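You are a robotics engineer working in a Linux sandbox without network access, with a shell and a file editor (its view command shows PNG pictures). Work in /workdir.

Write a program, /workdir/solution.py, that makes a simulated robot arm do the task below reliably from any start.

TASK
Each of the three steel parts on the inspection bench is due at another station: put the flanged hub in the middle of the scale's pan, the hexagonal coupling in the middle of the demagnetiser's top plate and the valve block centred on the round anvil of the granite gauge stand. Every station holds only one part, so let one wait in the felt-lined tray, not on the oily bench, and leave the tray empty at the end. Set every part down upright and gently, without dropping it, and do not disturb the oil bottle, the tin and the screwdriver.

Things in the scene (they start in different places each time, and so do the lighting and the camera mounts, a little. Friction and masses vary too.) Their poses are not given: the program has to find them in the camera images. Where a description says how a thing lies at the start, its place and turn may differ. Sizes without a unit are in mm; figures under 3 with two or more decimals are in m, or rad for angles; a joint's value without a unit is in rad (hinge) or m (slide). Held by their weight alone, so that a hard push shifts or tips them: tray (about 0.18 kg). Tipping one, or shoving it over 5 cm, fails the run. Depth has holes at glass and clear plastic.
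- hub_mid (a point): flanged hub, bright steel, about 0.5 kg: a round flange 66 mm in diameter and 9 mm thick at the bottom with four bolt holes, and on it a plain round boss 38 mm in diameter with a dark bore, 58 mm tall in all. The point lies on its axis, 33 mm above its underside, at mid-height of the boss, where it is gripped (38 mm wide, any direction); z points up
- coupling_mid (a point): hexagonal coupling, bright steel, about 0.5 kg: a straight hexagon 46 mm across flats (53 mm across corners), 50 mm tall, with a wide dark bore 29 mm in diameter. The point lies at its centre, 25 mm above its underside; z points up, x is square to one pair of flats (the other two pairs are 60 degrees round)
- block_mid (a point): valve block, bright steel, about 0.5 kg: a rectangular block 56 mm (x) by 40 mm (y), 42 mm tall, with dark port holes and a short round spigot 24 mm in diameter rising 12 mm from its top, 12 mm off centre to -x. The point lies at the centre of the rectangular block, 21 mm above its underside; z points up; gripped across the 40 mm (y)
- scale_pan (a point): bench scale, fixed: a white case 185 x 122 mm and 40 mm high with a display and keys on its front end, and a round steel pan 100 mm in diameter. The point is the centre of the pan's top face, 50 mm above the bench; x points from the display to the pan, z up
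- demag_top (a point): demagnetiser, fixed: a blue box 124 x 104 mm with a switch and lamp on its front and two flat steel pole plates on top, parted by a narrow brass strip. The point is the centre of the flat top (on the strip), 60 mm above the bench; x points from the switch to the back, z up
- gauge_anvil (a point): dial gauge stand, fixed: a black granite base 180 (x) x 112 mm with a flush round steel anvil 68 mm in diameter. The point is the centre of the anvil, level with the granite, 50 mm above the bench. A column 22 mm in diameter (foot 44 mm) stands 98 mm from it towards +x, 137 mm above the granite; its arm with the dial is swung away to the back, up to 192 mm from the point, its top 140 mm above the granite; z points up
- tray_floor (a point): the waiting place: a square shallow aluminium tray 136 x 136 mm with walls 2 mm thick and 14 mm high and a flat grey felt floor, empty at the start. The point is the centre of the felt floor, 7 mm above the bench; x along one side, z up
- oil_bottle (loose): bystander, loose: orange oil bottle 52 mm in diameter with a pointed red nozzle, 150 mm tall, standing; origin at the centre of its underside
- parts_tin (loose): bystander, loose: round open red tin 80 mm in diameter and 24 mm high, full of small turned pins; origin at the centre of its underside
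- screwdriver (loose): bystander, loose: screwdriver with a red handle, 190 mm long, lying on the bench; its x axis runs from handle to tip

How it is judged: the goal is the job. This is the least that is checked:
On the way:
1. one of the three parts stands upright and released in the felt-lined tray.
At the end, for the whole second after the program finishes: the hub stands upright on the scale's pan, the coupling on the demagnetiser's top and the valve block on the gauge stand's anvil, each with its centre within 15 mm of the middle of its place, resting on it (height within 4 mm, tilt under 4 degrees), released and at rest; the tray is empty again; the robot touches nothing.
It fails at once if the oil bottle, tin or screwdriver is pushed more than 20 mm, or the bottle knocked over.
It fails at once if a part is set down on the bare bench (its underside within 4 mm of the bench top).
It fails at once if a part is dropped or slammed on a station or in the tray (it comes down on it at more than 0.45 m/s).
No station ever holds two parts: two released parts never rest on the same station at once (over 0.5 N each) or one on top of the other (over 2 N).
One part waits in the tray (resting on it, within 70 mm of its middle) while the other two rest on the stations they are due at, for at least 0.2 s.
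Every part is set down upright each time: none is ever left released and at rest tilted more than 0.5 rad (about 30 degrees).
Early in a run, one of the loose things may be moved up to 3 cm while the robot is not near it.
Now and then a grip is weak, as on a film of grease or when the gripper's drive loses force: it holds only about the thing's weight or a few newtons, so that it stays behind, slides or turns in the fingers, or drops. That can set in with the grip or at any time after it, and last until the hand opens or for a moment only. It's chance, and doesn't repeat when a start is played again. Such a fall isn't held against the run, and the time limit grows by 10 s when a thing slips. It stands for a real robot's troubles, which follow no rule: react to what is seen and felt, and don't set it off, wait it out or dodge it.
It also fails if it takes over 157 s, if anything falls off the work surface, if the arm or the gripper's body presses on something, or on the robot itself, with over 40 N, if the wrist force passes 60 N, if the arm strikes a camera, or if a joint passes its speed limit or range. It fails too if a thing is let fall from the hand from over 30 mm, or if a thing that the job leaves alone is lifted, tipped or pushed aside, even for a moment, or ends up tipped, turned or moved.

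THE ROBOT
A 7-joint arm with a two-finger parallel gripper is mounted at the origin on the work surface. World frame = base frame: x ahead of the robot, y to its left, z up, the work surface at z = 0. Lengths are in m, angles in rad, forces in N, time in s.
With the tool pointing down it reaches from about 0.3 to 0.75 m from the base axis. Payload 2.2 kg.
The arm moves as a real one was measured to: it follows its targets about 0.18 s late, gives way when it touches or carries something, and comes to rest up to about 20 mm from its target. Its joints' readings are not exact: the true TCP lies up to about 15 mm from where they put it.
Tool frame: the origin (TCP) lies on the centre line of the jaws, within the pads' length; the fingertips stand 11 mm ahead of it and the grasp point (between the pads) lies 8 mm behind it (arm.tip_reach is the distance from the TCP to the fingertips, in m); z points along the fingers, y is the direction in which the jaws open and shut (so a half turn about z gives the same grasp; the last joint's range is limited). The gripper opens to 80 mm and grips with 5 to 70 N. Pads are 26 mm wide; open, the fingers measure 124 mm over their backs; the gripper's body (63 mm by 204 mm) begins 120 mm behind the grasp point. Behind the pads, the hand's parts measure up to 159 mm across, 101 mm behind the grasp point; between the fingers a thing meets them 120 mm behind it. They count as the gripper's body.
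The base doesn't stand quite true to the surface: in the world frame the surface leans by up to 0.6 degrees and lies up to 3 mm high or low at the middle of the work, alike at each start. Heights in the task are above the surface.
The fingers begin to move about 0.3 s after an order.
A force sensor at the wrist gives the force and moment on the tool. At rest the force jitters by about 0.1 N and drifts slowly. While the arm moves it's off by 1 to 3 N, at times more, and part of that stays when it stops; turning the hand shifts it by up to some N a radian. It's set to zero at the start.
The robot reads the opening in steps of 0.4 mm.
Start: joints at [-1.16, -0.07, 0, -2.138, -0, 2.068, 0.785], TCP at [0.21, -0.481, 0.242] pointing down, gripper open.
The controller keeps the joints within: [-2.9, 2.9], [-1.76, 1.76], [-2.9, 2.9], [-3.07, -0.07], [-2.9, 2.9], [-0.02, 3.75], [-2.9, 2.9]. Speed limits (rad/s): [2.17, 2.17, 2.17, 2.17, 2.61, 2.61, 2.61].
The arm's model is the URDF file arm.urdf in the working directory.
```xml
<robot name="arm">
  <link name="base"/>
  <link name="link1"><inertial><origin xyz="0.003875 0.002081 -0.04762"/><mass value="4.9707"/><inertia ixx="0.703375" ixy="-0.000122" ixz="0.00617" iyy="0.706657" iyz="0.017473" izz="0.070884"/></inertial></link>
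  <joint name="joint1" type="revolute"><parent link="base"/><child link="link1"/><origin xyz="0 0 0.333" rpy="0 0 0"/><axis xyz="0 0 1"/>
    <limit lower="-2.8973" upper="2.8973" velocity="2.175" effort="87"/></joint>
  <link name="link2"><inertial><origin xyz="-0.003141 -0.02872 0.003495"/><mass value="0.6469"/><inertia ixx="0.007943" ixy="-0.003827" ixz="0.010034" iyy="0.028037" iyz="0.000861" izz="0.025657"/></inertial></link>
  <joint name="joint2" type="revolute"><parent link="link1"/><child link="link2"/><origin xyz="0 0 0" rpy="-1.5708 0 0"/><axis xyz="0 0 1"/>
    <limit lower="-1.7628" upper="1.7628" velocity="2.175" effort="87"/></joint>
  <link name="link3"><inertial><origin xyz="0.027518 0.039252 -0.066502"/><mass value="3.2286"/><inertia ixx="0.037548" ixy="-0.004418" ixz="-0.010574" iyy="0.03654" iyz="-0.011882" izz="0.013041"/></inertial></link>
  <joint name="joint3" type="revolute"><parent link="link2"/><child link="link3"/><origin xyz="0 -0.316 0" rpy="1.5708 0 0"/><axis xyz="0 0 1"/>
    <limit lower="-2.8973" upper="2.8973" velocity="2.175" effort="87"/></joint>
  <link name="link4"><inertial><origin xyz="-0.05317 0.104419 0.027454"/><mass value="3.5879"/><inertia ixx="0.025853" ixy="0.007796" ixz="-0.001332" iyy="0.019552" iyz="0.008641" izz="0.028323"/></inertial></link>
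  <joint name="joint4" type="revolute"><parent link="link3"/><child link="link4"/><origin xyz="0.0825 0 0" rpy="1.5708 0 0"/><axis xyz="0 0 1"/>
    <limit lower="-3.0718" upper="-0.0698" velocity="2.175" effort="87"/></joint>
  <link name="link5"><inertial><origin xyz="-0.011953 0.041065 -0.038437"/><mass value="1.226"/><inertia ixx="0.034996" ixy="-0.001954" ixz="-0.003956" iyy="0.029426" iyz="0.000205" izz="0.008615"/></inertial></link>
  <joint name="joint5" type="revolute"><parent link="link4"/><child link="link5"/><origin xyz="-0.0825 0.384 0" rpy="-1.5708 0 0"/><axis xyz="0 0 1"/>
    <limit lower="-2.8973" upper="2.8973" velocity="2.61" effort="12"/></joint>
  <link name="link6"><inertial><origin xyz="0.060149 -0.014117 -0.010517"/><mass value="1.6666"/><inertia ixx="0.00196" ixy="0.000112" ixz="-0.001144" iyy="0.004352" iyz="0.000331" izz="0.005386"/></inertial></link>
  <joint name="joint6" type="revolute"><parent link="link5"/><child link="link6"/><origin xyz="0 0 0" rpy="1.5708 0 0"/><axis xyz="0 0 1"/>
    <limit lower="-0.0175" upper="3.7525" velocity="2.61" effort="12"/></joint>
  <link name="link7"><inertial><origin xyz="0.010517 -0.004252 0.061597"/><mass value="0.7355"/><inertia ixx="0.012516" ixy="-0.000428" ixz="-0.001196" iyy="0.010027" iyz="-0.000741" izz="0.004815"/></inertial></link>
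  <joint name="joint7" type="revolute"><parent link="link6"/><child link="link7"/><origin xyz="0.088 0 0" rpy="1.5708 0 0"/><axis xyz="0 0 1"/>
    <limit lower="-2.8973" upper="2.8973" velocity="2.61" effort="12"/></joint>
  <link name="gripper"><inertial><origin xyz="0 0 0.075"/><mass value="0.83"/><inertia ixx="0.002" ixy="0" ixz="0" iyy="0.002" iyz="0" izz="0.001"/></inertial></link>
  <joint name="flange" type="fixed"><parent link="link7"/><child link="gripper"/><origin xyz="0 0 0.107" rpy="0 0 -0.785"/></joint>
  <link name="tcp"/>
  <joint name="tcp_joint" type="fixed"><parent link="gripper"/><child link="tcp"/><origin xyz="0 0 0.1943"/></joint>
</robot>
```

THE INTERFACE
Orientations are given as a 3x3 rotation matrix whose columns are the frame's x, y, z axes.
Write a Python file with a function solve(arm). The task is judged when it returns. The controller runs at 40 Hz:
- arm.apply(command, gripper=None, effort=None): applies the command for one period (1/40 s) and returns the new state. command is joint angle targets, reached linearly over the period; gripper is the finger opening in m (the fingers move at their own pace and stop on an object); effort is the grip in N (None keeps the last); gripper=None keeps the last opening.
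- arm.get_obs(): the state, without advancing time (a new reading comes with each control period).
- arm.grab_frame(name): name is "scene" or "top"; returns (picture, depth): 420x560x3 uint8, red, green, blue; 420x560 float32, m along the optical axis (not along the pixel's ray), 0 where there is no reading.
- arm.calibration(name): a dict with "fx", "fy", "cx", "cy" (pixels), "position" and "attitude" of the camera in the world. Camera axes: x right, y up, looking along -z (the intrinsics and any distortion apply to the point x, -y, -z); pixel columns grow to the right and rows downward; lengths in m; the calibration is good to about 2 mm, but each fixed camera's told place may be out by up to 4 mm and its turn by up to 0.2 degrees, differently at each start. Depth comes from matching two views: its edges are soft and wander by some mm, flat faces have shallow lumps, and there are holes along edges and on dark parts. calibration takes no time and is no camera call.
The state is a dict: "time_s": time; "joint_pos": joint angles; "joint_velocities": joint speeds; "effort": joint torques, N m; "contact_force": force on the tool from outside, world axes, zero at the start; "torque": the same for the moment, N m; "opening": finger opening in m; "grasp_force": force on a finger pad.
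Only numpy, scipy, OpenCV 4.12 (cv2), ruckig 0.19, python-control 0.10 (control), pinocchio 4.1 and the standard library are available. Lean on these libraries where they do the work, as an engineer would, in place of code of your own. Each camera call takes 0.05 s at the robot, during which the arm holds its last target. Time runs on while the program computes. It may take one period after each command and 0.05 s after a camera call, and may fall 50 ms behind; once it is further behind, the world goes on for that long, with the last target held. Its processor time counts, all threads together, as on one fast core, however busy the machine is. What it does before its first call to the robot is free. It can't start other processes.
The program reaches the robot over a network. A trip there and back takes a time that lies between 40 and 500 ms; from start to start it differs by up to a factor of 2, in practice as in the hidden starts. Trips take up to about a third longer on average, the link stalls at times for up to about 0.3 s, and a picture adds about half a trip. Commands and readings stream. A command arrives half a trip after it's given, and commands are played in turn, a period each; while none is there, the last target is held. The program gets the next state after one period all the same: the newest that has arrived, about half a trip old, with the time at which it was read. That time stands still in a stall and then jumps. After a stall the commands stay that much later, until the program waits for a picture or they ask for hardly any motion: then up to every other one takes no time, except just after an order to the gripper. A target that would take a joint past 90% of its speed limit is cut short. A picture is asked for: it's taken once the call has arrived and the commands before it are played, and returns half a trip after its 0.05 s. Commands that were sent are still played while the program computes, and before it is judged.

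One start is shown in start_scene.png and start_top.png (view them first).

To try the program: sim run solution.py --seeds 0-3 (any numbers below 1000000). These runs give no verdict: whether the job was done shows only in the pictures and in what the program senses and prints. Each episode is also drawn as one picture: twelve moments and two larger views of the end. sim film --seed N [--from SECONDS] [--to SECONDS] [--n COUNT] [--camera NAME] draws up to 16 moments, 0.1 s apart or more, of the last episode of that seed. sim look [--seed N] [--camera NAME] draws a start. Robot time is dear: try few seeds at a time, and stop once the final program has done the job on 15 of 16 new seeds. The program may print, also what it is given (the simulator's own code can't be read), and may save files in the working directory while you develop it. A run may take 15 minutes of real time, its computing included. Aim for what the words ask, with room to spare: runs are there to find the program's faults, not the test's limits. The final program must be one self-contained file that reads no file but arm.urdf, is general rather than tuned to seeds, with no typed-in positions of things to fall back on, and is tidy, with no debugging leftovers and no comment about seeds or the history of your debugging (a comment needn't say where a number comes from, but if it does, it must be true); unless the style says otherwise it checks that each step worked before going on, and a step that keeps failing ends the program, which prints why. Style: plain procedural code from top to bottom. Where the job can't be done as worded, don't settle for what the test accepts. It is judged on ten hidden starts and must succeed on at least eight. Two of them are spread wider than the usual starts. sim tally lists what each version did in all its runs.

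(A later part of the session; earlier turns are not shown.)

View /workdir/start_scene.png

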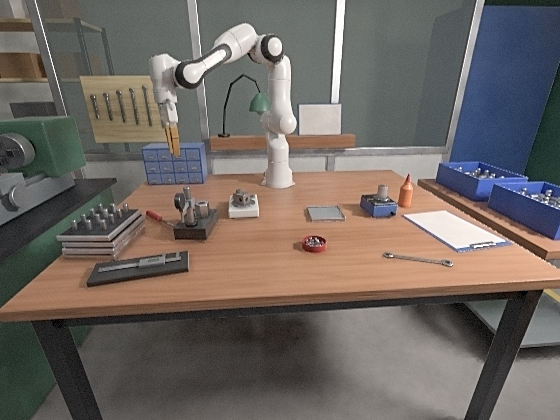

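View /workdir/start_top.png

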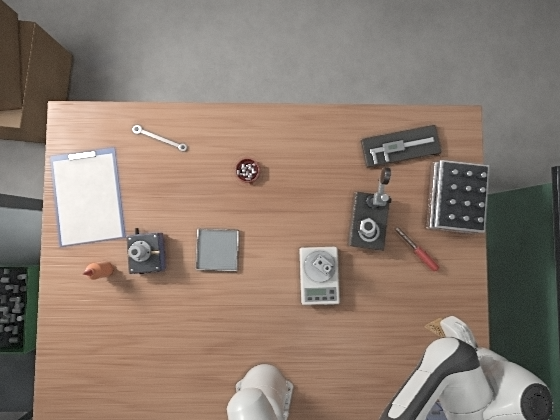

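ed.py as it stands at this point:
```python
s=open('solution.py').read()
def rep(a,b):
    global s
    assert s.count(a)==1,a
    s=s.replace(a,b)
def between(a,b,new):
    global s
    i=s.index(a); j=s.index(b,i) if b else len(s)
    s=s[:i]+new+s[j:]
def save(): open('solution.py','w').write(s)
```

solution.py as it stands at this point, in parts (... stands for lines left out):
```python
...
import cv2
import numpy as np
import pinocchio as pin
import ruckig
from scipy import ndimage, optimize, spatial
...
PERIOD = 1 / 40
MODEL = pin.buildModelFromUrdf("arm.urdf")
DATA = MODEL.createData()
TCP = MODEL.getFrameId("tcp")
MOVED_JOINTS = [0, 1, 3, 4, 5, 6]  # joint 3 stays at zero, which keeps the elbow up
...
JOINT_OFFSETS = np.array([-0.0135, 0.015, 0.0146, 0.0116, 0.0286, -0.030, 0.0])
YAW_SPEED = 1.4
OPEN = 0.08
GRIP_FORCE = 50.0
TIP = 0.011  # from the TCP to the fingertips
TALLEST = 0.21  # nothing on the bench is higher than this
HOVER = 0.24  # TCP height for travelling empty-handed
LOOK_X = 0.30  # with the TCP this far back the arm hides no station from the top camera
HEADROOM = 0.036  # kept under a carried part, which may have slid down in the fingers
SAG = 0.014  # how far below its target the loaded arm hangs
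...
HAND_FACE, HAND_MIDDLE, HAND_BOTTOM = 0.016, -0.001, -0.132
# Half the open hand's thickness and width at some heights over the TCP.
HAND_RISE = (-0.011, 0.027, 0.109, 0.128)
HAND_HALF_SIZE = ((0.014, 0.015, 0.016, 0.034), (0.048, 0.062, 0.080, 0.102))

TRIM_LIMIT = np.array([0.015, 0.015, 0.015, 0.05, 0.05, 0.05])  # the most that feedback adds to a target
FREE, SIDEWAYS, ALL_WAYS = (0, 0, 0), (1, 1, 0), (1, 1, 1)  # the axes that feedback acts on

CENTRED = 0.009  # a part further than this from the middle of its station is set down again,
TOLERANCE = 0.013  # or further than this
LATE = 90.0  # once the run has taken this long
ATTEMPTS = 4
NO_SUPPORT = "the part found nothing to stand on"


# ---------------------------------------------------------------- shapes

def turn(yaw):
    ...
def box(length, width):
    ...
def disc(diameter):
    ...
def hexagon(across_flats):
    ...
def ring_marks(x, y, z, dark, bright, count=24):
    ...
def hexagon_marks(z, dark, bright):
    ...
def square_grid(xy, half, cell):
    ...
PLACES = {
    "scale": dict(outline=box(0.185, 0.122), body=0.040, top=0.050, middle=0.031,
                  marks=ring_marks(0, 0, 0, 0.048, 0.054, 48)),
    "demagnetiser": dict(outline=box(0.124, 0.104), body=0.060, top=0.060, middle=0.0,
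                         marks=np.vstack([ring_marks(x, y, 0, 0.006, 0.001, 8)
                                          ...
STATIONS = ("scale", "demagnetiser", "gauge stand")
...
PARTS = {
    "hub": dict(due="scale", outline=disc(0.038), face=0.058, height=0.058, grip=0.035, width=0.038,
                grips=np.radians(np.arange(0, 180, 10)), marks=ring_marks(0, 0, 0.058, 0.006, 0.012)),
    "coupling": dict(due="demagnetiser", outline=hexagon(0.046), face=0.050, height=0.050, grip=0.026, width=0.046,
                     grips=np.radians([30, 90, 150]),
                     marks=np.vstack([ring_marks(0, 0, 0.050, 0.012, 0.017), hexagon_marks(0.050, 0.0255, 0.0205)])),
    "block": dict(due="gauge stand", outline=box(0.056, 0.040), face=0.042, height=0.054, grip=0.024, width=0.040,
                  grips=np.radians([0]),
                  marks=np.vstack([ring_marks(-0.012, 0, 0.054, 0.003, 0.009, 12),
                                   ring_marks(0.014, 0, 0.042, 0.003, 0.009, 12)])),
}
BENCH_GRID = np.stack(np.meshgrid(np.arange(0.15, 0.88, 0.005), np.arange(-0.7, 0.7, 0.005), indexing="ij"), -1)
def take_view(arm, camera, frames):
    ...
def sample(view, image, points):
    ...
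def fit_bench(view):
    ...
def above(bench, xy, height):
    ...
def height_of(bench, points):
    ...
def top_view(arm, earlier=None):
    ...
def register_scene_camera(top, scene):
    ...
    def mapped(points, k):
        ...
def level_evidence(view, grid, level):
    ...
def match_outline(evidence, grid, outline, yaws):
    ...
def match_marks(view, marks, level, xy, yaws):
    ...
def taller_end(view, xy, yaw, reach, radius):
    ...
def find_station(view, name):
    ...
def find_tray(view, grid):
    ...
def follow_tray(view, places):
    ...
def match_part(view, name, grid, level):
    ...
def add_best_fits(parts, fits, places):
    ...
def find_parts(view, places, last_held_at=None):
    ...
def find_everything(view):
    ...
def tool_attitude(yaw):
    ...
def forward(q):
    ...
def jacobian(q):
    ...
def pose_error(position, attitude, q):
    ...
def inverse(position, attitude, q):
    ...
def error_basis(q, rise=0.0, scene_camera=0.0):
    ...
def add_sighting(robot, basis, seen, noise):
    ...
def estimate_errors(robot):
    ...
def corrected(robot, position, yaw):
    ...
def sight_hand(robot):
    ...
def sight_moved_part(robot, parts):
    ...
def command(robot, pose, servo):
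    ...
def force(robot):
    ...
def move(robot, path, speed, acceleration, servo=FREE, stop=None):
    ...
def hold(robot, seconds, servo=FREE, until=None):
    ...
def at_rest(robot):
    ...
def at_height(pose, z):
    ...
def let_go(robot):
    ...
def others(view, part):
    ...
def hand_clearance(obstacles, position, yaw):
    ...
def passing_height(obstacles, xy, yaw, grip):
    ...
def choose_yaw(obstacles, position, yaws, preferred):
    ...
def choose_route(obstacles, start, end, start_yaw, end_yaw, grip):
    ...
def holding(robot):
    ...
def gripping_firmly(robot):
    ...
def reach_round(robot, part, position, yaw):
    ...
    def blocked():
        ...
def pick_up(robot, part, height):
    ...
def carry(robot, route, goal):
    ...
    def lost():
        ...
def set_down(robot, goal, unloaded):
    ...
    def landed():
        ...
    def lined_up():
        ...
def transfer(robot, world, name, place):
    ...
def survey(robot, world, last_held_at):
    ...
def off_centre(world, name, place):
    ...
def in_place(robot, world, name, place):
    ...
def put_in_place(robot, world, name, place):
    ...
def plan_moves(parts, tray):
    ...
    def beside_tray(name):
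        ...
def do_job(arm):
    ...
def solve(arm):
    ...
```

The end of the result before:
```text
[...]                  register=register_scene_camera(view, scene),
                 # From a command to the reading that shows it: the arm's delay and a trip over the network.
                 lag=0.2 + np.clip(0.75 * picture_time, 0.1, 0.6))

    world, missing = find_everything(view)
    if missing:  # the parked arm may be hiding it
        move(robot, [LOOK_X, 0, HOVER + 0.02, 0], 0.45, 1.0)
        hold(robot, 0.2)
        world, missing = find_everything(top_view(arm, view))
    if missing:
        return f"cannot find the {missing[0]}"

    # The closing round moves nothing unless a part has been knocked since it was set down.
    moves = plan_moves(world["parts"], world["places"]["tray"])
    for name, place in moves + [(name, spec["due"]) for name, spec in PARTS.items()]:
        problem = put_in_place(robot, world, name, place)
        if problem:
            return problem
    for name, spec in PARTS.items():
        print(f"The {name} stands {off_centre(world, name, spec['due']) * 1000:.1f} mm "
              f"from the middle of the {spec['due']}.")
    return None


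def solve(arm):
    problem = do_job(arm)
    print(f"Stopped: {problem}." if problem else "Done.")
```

```bash
cd /workdir; python - <<'E'
from ed import *
rep('''CENTRED = 0.009  # a part further than this from the middle of its station is set down again,
TOLERANCE = 0.013  # or further than this
LATE = 90.0  # once the run has taken this long
''','''# A part further than CENTRED from the middle of its station is set down again.
# Once the run has taken LATE seconds, there is time for that only beyond TOLERANCE.
CENTRED, TOLERANCE, LATE = 0.009, 0.012, 105.0
''')
save()
E
time sim run solution.py --seeds 100-103
```

```text
seed 100: ran (94.92 s, 0.9 s of it while the program computed)
  peaks (forces smoothed over 0.04 s; joint_speed as a share of its limit): {'wrist_N': 8.3, 'joint_speed': 0.61}
  printed:
    26 s, coupling to the tray: set down 9 mm from the middle
    50 s, block to the gauge stand: set down 7 mm from the middle
    71 s, hub to the scale: set down 2 mm from the middle
    93 s, coupling to the demagnetiser: set down 4 mm from the middle
    The hub stands 2.2 mm from the middle of the scale.
    The coupling stands 3.5 mm from the middle of the demagnetiser.
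    The block stands 6.8 mm from the middle of the gauge stand.
    Done.
seed 101: ran (90.62 s, 0.9 s of it while the program computed)
  peaks (forces smoothed over 0.04 s; joint_speed as a share of its limit): {'wrist_N': 6.64, 'joint_speed': 0.66}
  printed:
    24 s, hub to the tray: set down 3 mm from the middle
    43 s, coupling to the demagnetiser: set down 7 mm from the middle
    64 s, block to the gauge stand: set down 3 mm from the middle
    89 s, hub to the scale: set down 2 mm from the middle
    The hub stands 1.8 mm from the middle of the scale.
    The coupling stands 6.5 mm from the middle of the demagnetiser.
    The block stands 3.0 mm from the middle of the gauge stand.
    Done.
seed 102: ran (85.59 s, 0.87 s of it while the program computed)
  peaks (forces smoothed over 0.04 s; joint_speed as a share of its limit): {'wrist_N': 5.45, 'joint_speed': 0.56}
  printed:
    24 s, coupling to the tray: set down 9 mm from the middle
    44 s, block to the gauge stand: set down 2 mm from the middle
    63 s, hub to the scale: set down 1 mm from the middle
    84 s, coupling to the demagnetiser: set down 3 mm from the middle
    The hub stands 1.0 mm from the middle of the scale.
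    The coupling stands 2.9 mm from the middle of the demagnetiser.
    The block stands 2.2 mm from the middle of the gauge stand.
    Done.
seed 103: ran (88.87 s, 0.88 s of it while the program computed)
  peaks (forces smoothed over 0.04 s; joint_speed as a share of its limit): {'wrist_N': 7.85, 'joint_speed': 0.53}
  printed:
    25 s, hub to the tray: set down 4 mm from the middle
    44 s, coupling to the demagnetiser: set down 6 mm from the middle
    64 s, block to the gauge stand: set down 1 mm from the middle
    87 s, hub to the scale: set down 4 mm from the middle
    The hub stands 3.5 mm from the middle of the scale.
    The coupling stands 6.0 mm from the middle of the demagnetiser.
    The block stands 1.5 mm from the middle of the gauge stand.
    Done.
seed 100 drawn, picture: /workdir/pics/film_39_100.png
seed 101 drawn, picture: /workdir/pics/film_39_101.png
seed 102 drawn, picture: /workdir/pics/film_39_102.png
seed 103 drawn, picture: /workdir/pics/film_39_103.png
4 run

real	5m3.583s
user	0m0.079s
sys	0m0.028s
```

View /workdir/pics/film_39_100.png

```bash
cd /workdir; time sim run solution.py --seeds 104-115 | grep -v drawn; sim tally
```

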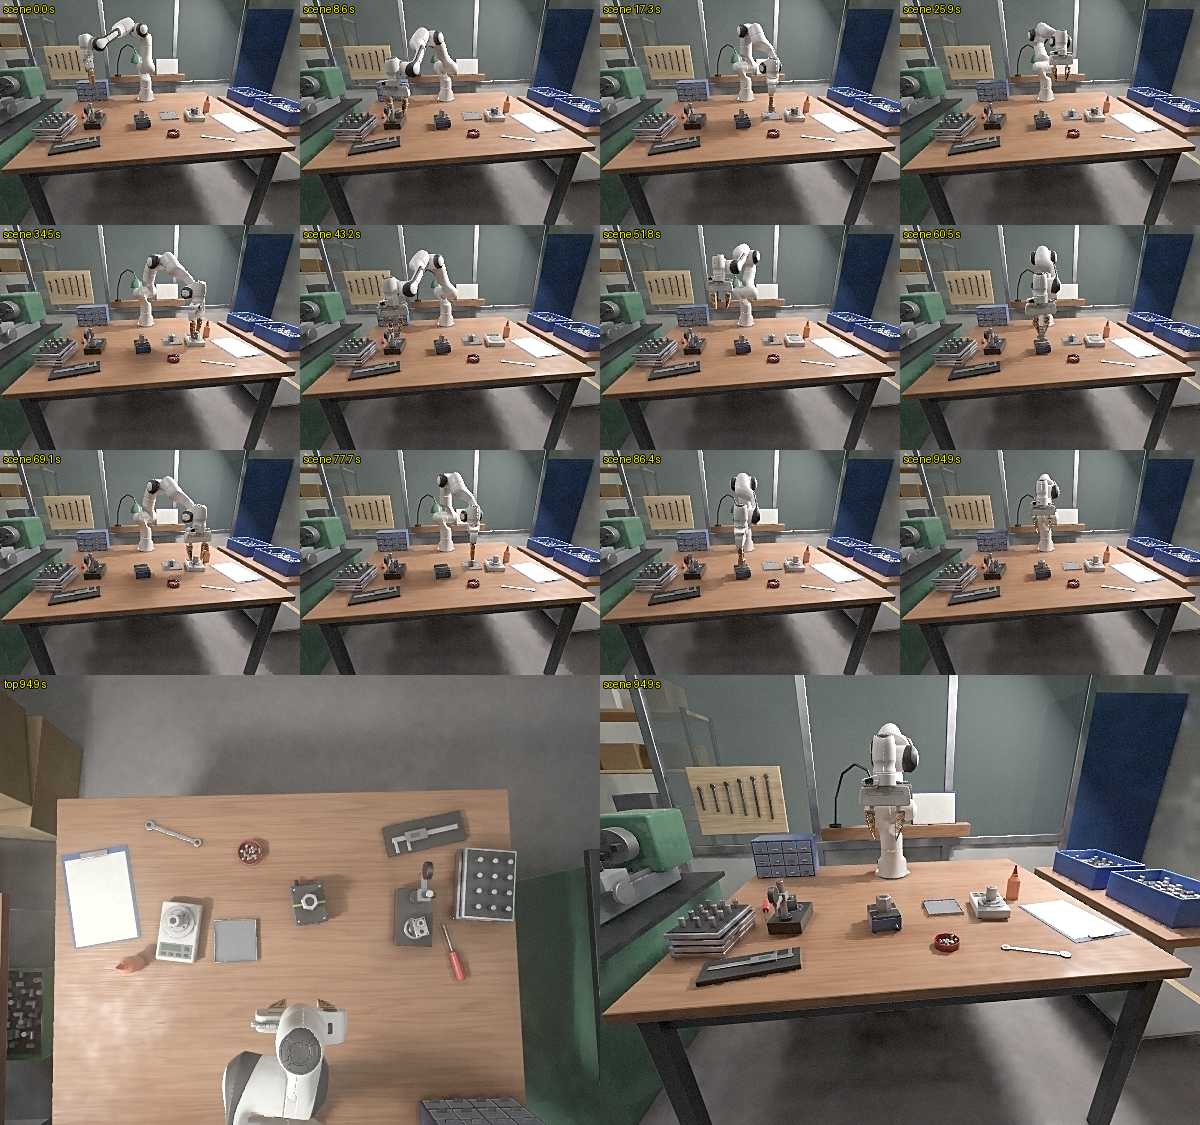

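```text
seed 104: ran (107.13 s, 0.92 s of it while the program computed)
  peaks (forces smoothed over 0.04 s; joint_speed as a share of its limit): {'wrist_N': 7.74, 'joint_speed': 0.66}
  printed:
    27 s, hub to the tray: set down 4 mm from the middle
    40 s, coupling to the demagnetiser: the grip is weak
    62 s, coupling to the demagnetiser: set down 3 mm from the middle
    85 s, block to the gauge stand: set down 8 mm from the middle
    105 s, hub to the scale: set down 3 mm from the middle
    The hub stands 2.5 mm from the middle of the scale.
    The coupling stands 2.5 mm from the middle of the demagnetiser.
    The block stands 7.6 mm from the middle of the gauge stand.
    Done.
seed 105: ran (91.56 s, 0.87 s of it while the program computed)
  peaks (forces smoothed over 0.04 s; joint_speed as a share of its limit): {'wrist_N': 8.88, 'joint_speed': 0.66}
  printed:
    26 s, block to the tray: set down 4 mm from the middle
    47 s, hub to the scale: set down 2 mm from the middle
    69 s, coupling to the demagnetiser: set down 2 mm from the middle
    89 s, block to the gauge stand: set down 6 mm from the middle
    The hub stands 2.2 mm from the middle of the scale.
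    The coupling stands 2.2 mm from the middle of the demagnetiser.
    The block stands 5.6 mm from the middle of the gauge stand.
    Done.
seed 106: ran (86.88 s, 0.81 s of it while the program computed)
  peaks (forces smoothed over 0.04 s; joint_speed as a share of its limit): {'wrist_N': 7.83, 'joint_speed': 0.57}
  printed:
    25 s, hub to the tray: set down 2 mm from the middle
    45 s, coupling to the demagnetiser: set down 3 mm from the middle
    65 s, block to the gauge stand: set down 3 mm from the middle
    85 s, hub to the scale: set down 1 mm from the middle
    The hub stands 0.5 mm from the middle of the scale.
    The coupling stands 2.9 mm from the middle of the demagnetiser.
    The block stands 2.5 mm from the middle of the gauge stand.
    Done.
seed 107: ran (101.09 s, 0.89 s of it while the program computed)
  peaks (forces smoothed over 0.04 s; joint_speed as a share of its limit): {'wrist_N': 6.85, 'joint_speed': 0.68}
  printed:
    25 s, hub to the tray: set down 1 mm from the middle
    36 s, coupling to the demagnetiser: the grip is weak
    56 s, coupling to the demagnetiser: set down 5 mm from the middle
    78 s, block to the gauge stand: set down 6 mm from the middle
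    99 s, hub to the scale: set down 2 mm from the middle
    The hub stands 1.8 mm from the middle of the scale.
    The coupling stands 4.5 mm from the middle of the demagnetiser.
    The block stands 6.0 mm from the middle of the gauge stand.
    Done.
seed 108: ran (104.33 s, 1.02 s of it while the program computed)
  peaks (forces smoothed over 0.04 s; joint_speed as a share of its limit): {'wrist_N': 6.44, 'joint_speed': 0.66}
  printed:
    25 s, hub to the tray: set down 1 mm from the middle
    45 s, coupling to the demagnetiser: set down 4 mm from the middle
    67 s, block to the gauge stand: set down 5 mm from the middle
    80 s, hub to the scale: the grip is weak
    102 s, hub to the scale: set down 6 mm from the middle
    The hub stands 5.8 mm from the middle of the scale.
    The coupling stands 4.0 mm from the middle of the demagnetiser.
    The block stands 4.7 mm from the middle of the gauge stand.
    Done.
seed 109: ran (90.19 s, 0.81 s of it while the program computed)
  peaks (forces smoothed over 0.04 s; joint_speed as a share of its limit): {'wrist_N': 7.19, 'joint_speed': 0.68}
  printed:
    24 s, hub to the tray: set down 4 mm from the middle
    47 s, coupling to the demagnetiser: set down 7 mm from the middle
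    68 s, block to the gauge stand: set down 6 mm from the middle
    88 s, hub to the scale: set down 4 mm from the middle
    The hub stands 3.6 mm from the middle of the scale.
    The coupling stands 7.0 mm from the middle of the demagnetiser.
    The block stands 5.7 mm from the middle of the gauge stand.
    Done.
seed 110: ran (147.92 s, 1.27 s of it while the program computed)
  peaks (forces smoothed over 0.04 s; joint_speed as a share of its limit): {'wrist_N': 7.36, 'joint_speed': 0.7}
  printed:
    26 s, hub to the tray: set down 6 mm from the middle
    44 s, coupling to the demagnetiser: the grip did not hold the part
    57 s, coupling to the demagnetiser: the grip is weak
    80 s, coupling to the demagnetiser: set down 2 mm from the middle
    101 s, block to the gauge stand: set down 9 mm from the middle
    123 s, block to the gauge stand: set down 3 mm from the middle
    146 s, hub to the scale: set down 1 mm from the middle
    The hub stands 1.4 mm from the middle of the scale.
    The coupling stands 1.8 mm from the middle of the demagnetiser.
    The block stands 2.7 mm from the middle of the gauge stand.
    Done.
seed 111: ran (89.17 s, 0.82 s of it while the program computed)
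  peaks (forces smoothed over 0.04 s; joint_speed as a share of its limit): {'wrist_N': 7.65, 'joint_speed': 0.62}
  printed:
    26 s, hub to the tray: set down 2 mm from the middle
    46 s, coupling to the demagnetiser: set down 6 mm from the middle
    65 s, block to the gauge stand: set down 7 mm from the middle
    87 s, hub to the scale: set down 2 mm from the middle
    The hub stands 2.0 mm from the middle of the scale.
    The coupling stands 6.3 mm from the middle of the demagnetiser.
    The block stands 6.5 mm from the middle of the gauge stand.
    Done.
seed 112: ran (87.33 s, 0.79 s of it while the program computed)
  peaks (forces smoothed over 0.04 s; joint_speed as a share of its limit): {'wrist_N': 6.94, 'joint_speed': 0.63}
  printed:
    26 s, coupling to the tray: set down 4 mm from the middle
    46 s, block to the gauge stand: set down 6 mm from the middle
    66 s, hub to the scale: set down 1 mm from the middle
    85 s, coupling to the demagnetiser: set down 1 mm from the middle
    The hub stands 0.7 mm from the middle of the scale.
    The coupling stands 0.7 mm from the middle of the demagnetiser.
    The block stands 5.7 mm from the middle of the gauge stand.
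    Done.
seed 113: ran (87.43 s, 0.81 s of it while the program computed)
  peaks (forces smoothed over 0.04 s; joint_speed as a share of its limit): {'wrist_N': 6.56, 'joint_speed': 0.67}
  printed:
    25 s, hub to the tray: set down 1 mm from the middle
    45 s, coupling to the demagnetiser: set down 5 mm from the middle
    65 s, block to the gauge stand: set down 1 mm from the middle
    85 s, hub to the scale: set down 3 mm from the middle
    The hub stands 3.2 mm from the middle of the scale.
    The coupling stands 5.2 mm from the middle of the demagnetiser.
    The block stands 0.5 mm from the middle of the gauge stand.
    Done.
seed 114: ran (88.44 s, 0.88 s of it while the program computed)
  peaks (forces smoothed over 0.04 s; joint_speed as a share of its limit): {'wrist_N': 5.86, 'joint_speed': 0.65}
  printed:
    24 s, hub to the tray: set down 4 mm from the middle
    45 s, coupling to the demagnetiser: set down 9 mm from the middle
    65 s, block to the gauge stand: set down 4 mm from the middle
    86 s, hub to the scale: set down 2 mm from the middle
    The hub stands 1.5 mm from the middle of the scale.
    The coupling stands 8.7 mm from the middle of the demagnetiser.
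    The block stands 3.6 mm from the middle of the gauge stand.
    Done.
seed 115: ran (92.23 s, 0.8 s of it while the program computed)
  peaks (forces smoothed over 0.04 s; joint_speed as a share of its limit): {'wrist_N': 7.18, 'joint_speed': 0.66}
  printed:
    25 s, hub to the tray: set down 4 mm from the middle
    47 s, coupling to the demagnetiser: set down 2 mm from the middle
    70 s, block to the gauge stand: set down 6 mm from the middle
    90 s, hub to the scale: set down 1 mm from the middle
    The hub stands 1.1 mm from the middle of the scale.
    The coupling stands 1.6 mm from the middle of the demagnetiser.
    The block stands 6.0 mm from the middle of the gauge stand.
    Done.
12 run
version 1, cap.py: 8 runs, on seeds 0-7; peak wrist force 0 N, highest fall 0 mm, largest shift of a thing to be left alone 0 mm
version 2, exp1.py: 2 runs, on seeds 0-1; peak wrist force 7 N, highest fall 0 mm, largest shift of a thing to be left alone 0 mm
version 3, dev.py: 2 runs, on seeds 0-1; peak wrist force 7 N, highest fall 0 mm, largest shift of a thing to be left alone 0 mm
version 4, dev.py: 4 runs, on seeds 2-5; peak wrist force 7 N, highest fall 0 mm, largest shift of a thing to be left alone 0 mm
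version 5, dev.py: 4 runs, on seeds 2-5; peak wrist force 9 N, highest fall 0 mm, largest shift of a thing to be left alone 0 mm
version 6, dev.py: 4 runs, on seeds 4,6-8; peak wrist force 8 N, highest fall 0 mm, largest shift of a thing to be left alone 0 mm
version 7, dev.py: 4 runs, on seeds 9-12; peak wrist force 7 N, highest fall 0 mm, largest shift of a thing to be left alone 0 mm
version 8, dev.py: 4 runs, on seeds 1,9,13-14; peak wrist force 8 N, highest fall 0 mm, largest shift of a thing to be left alone 0 mm
version 9, dev.py: 3 runs, on seeds 14-16; peak wrist force 6 N, highest fall 72 mm, largest shift of a thing to be left alone 0 mm
version 10, solution.py as it stands: 16 runs, on seeds 100-115; peak wrist force 9 N, highest fall 0 mm, largest shift of a thing to be left alone 0 mm

real	16m47.470s
user	0m0.068s
sys	0m0.040s
```

```bash
cd /workdir; python - <<'E'
import cv2,glob,numpy as np
T=[cv2.imread(glob.glob('pics/film_*_%d.png'%s)[0])[825:1010,90:500] for s in range(100,116)]
T=[cv2.resize(t,None,fx=1.55,fy=1.55,interpolation=cv2.INTER_CUBIC) for t in T]+[np.zeros_like(cv2.resize(T[0],None,fx=1.55,fy=1.55))]*2
cv2.imwrite('a.png',np.vstack([np.hstack(T[i:i+3]) for i in range(0,18,3)]))
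E
mkdir -p dev; mv $(ls *.py *.pkl | grep -v '^solution.py$') data dev/; grep -n -i 'DEV\b\|seed\|PREF\b' solution.py; ls
```

View /workdir/a.png

```text
a.png
arm.urdf
b.png
dev
pics
solution.py
start_scene.png
start_top.png
```

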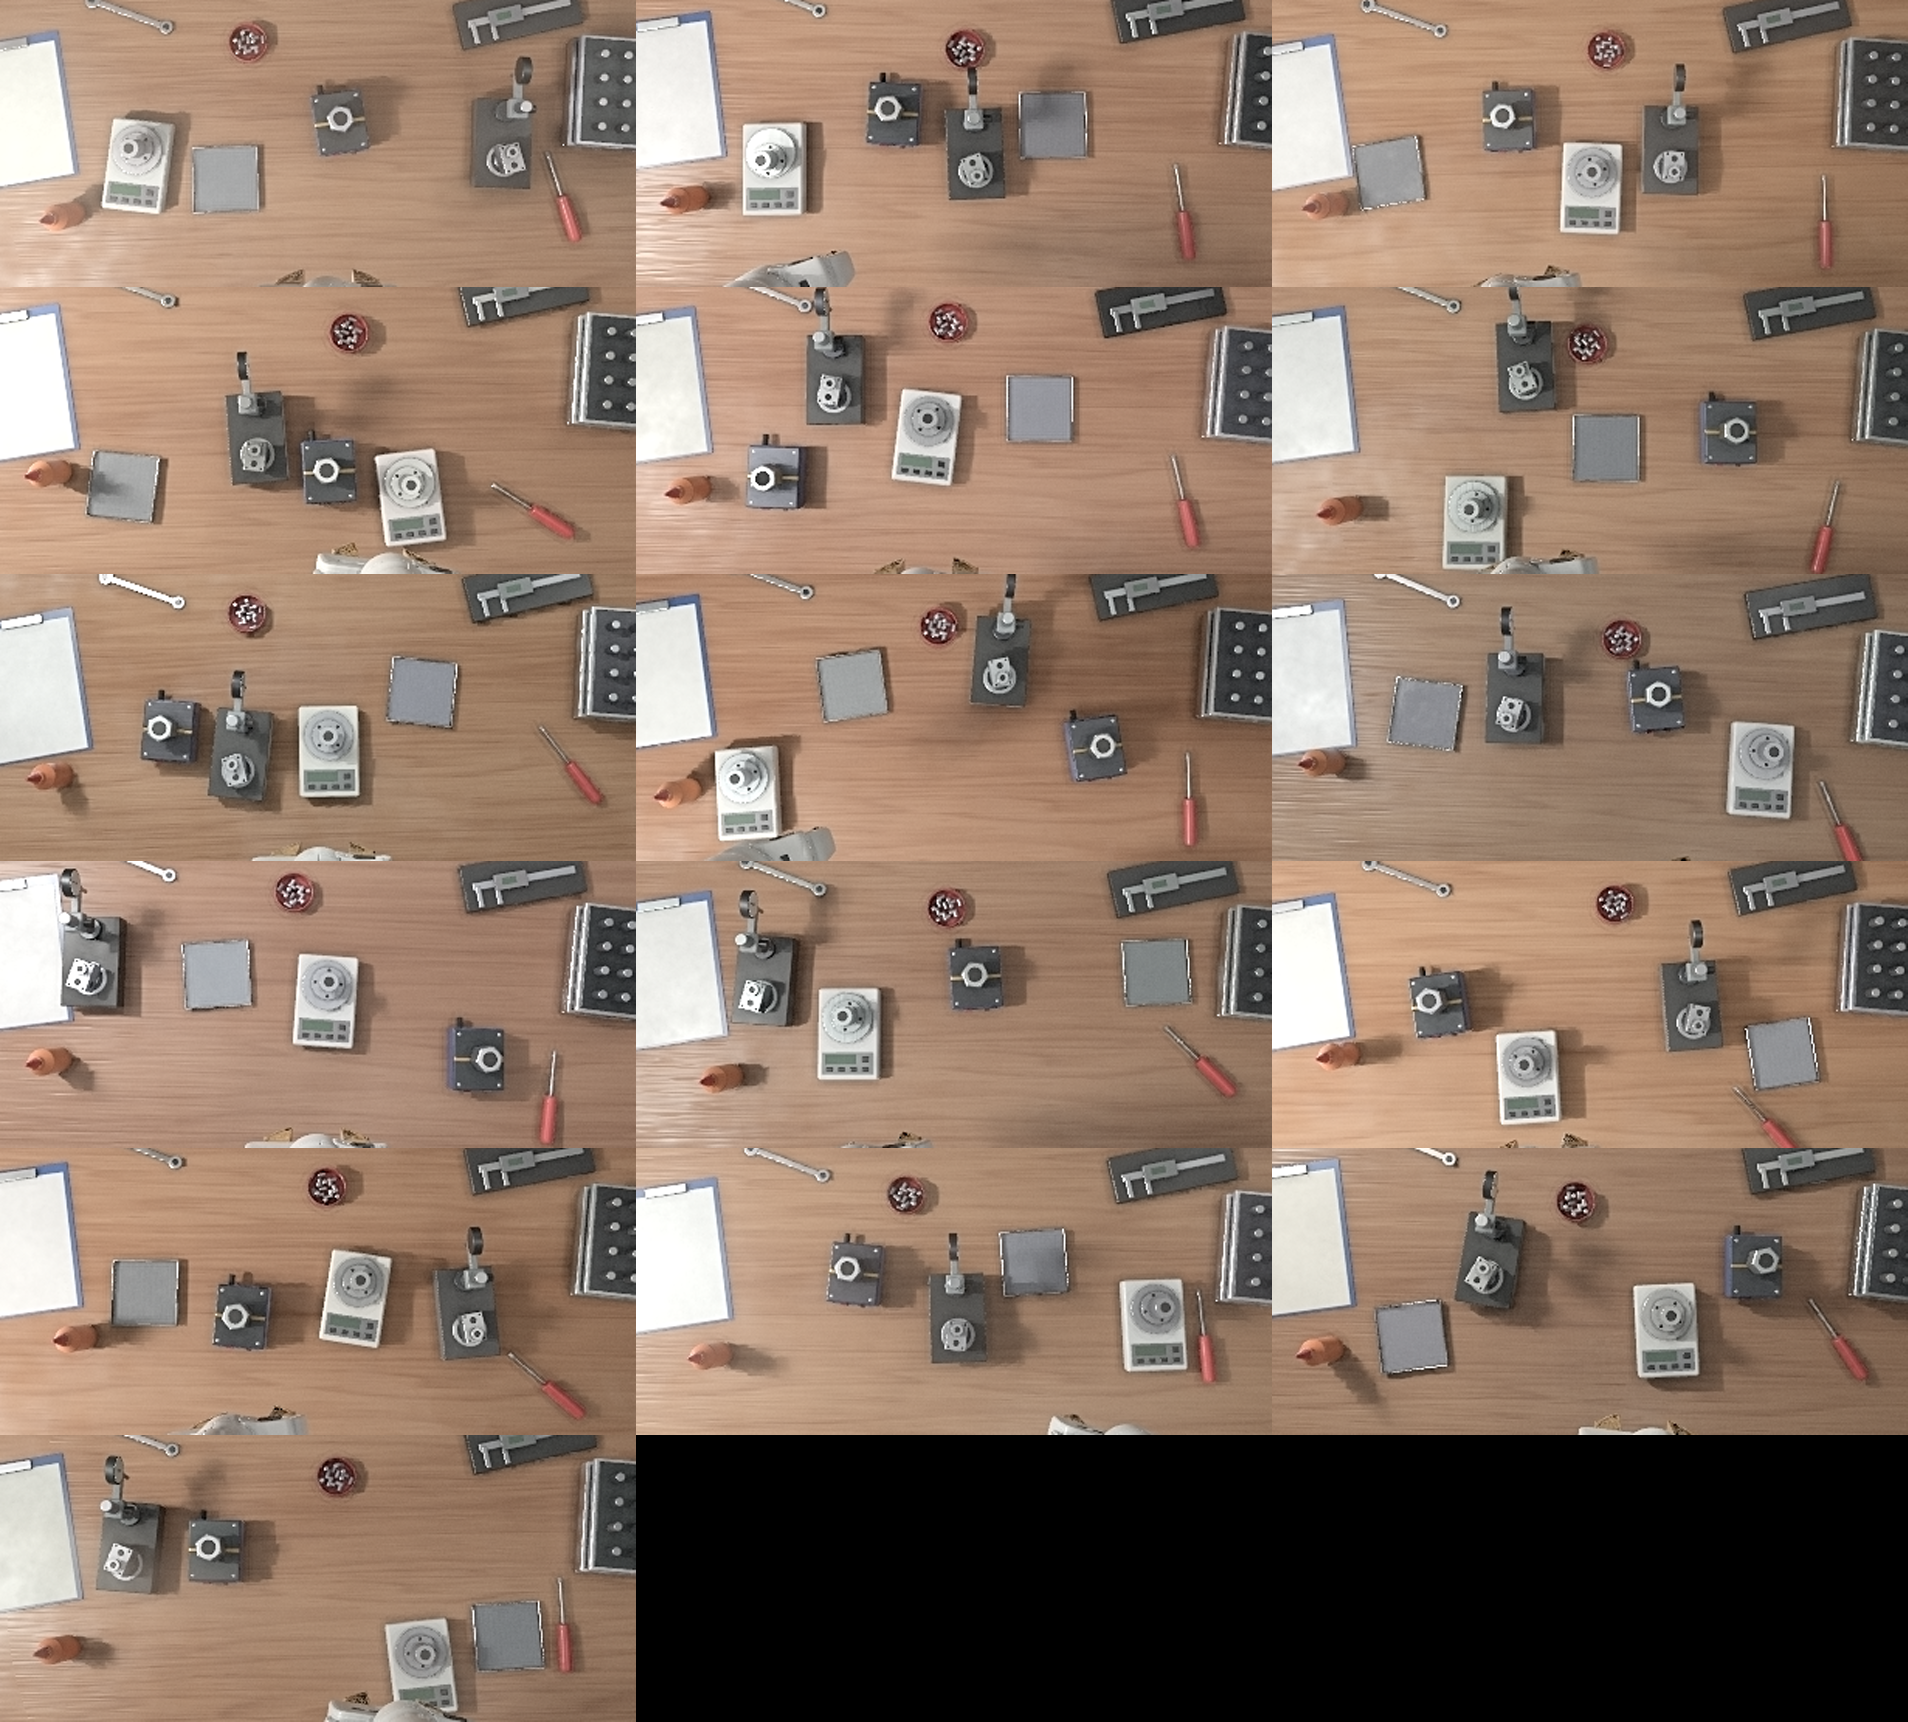

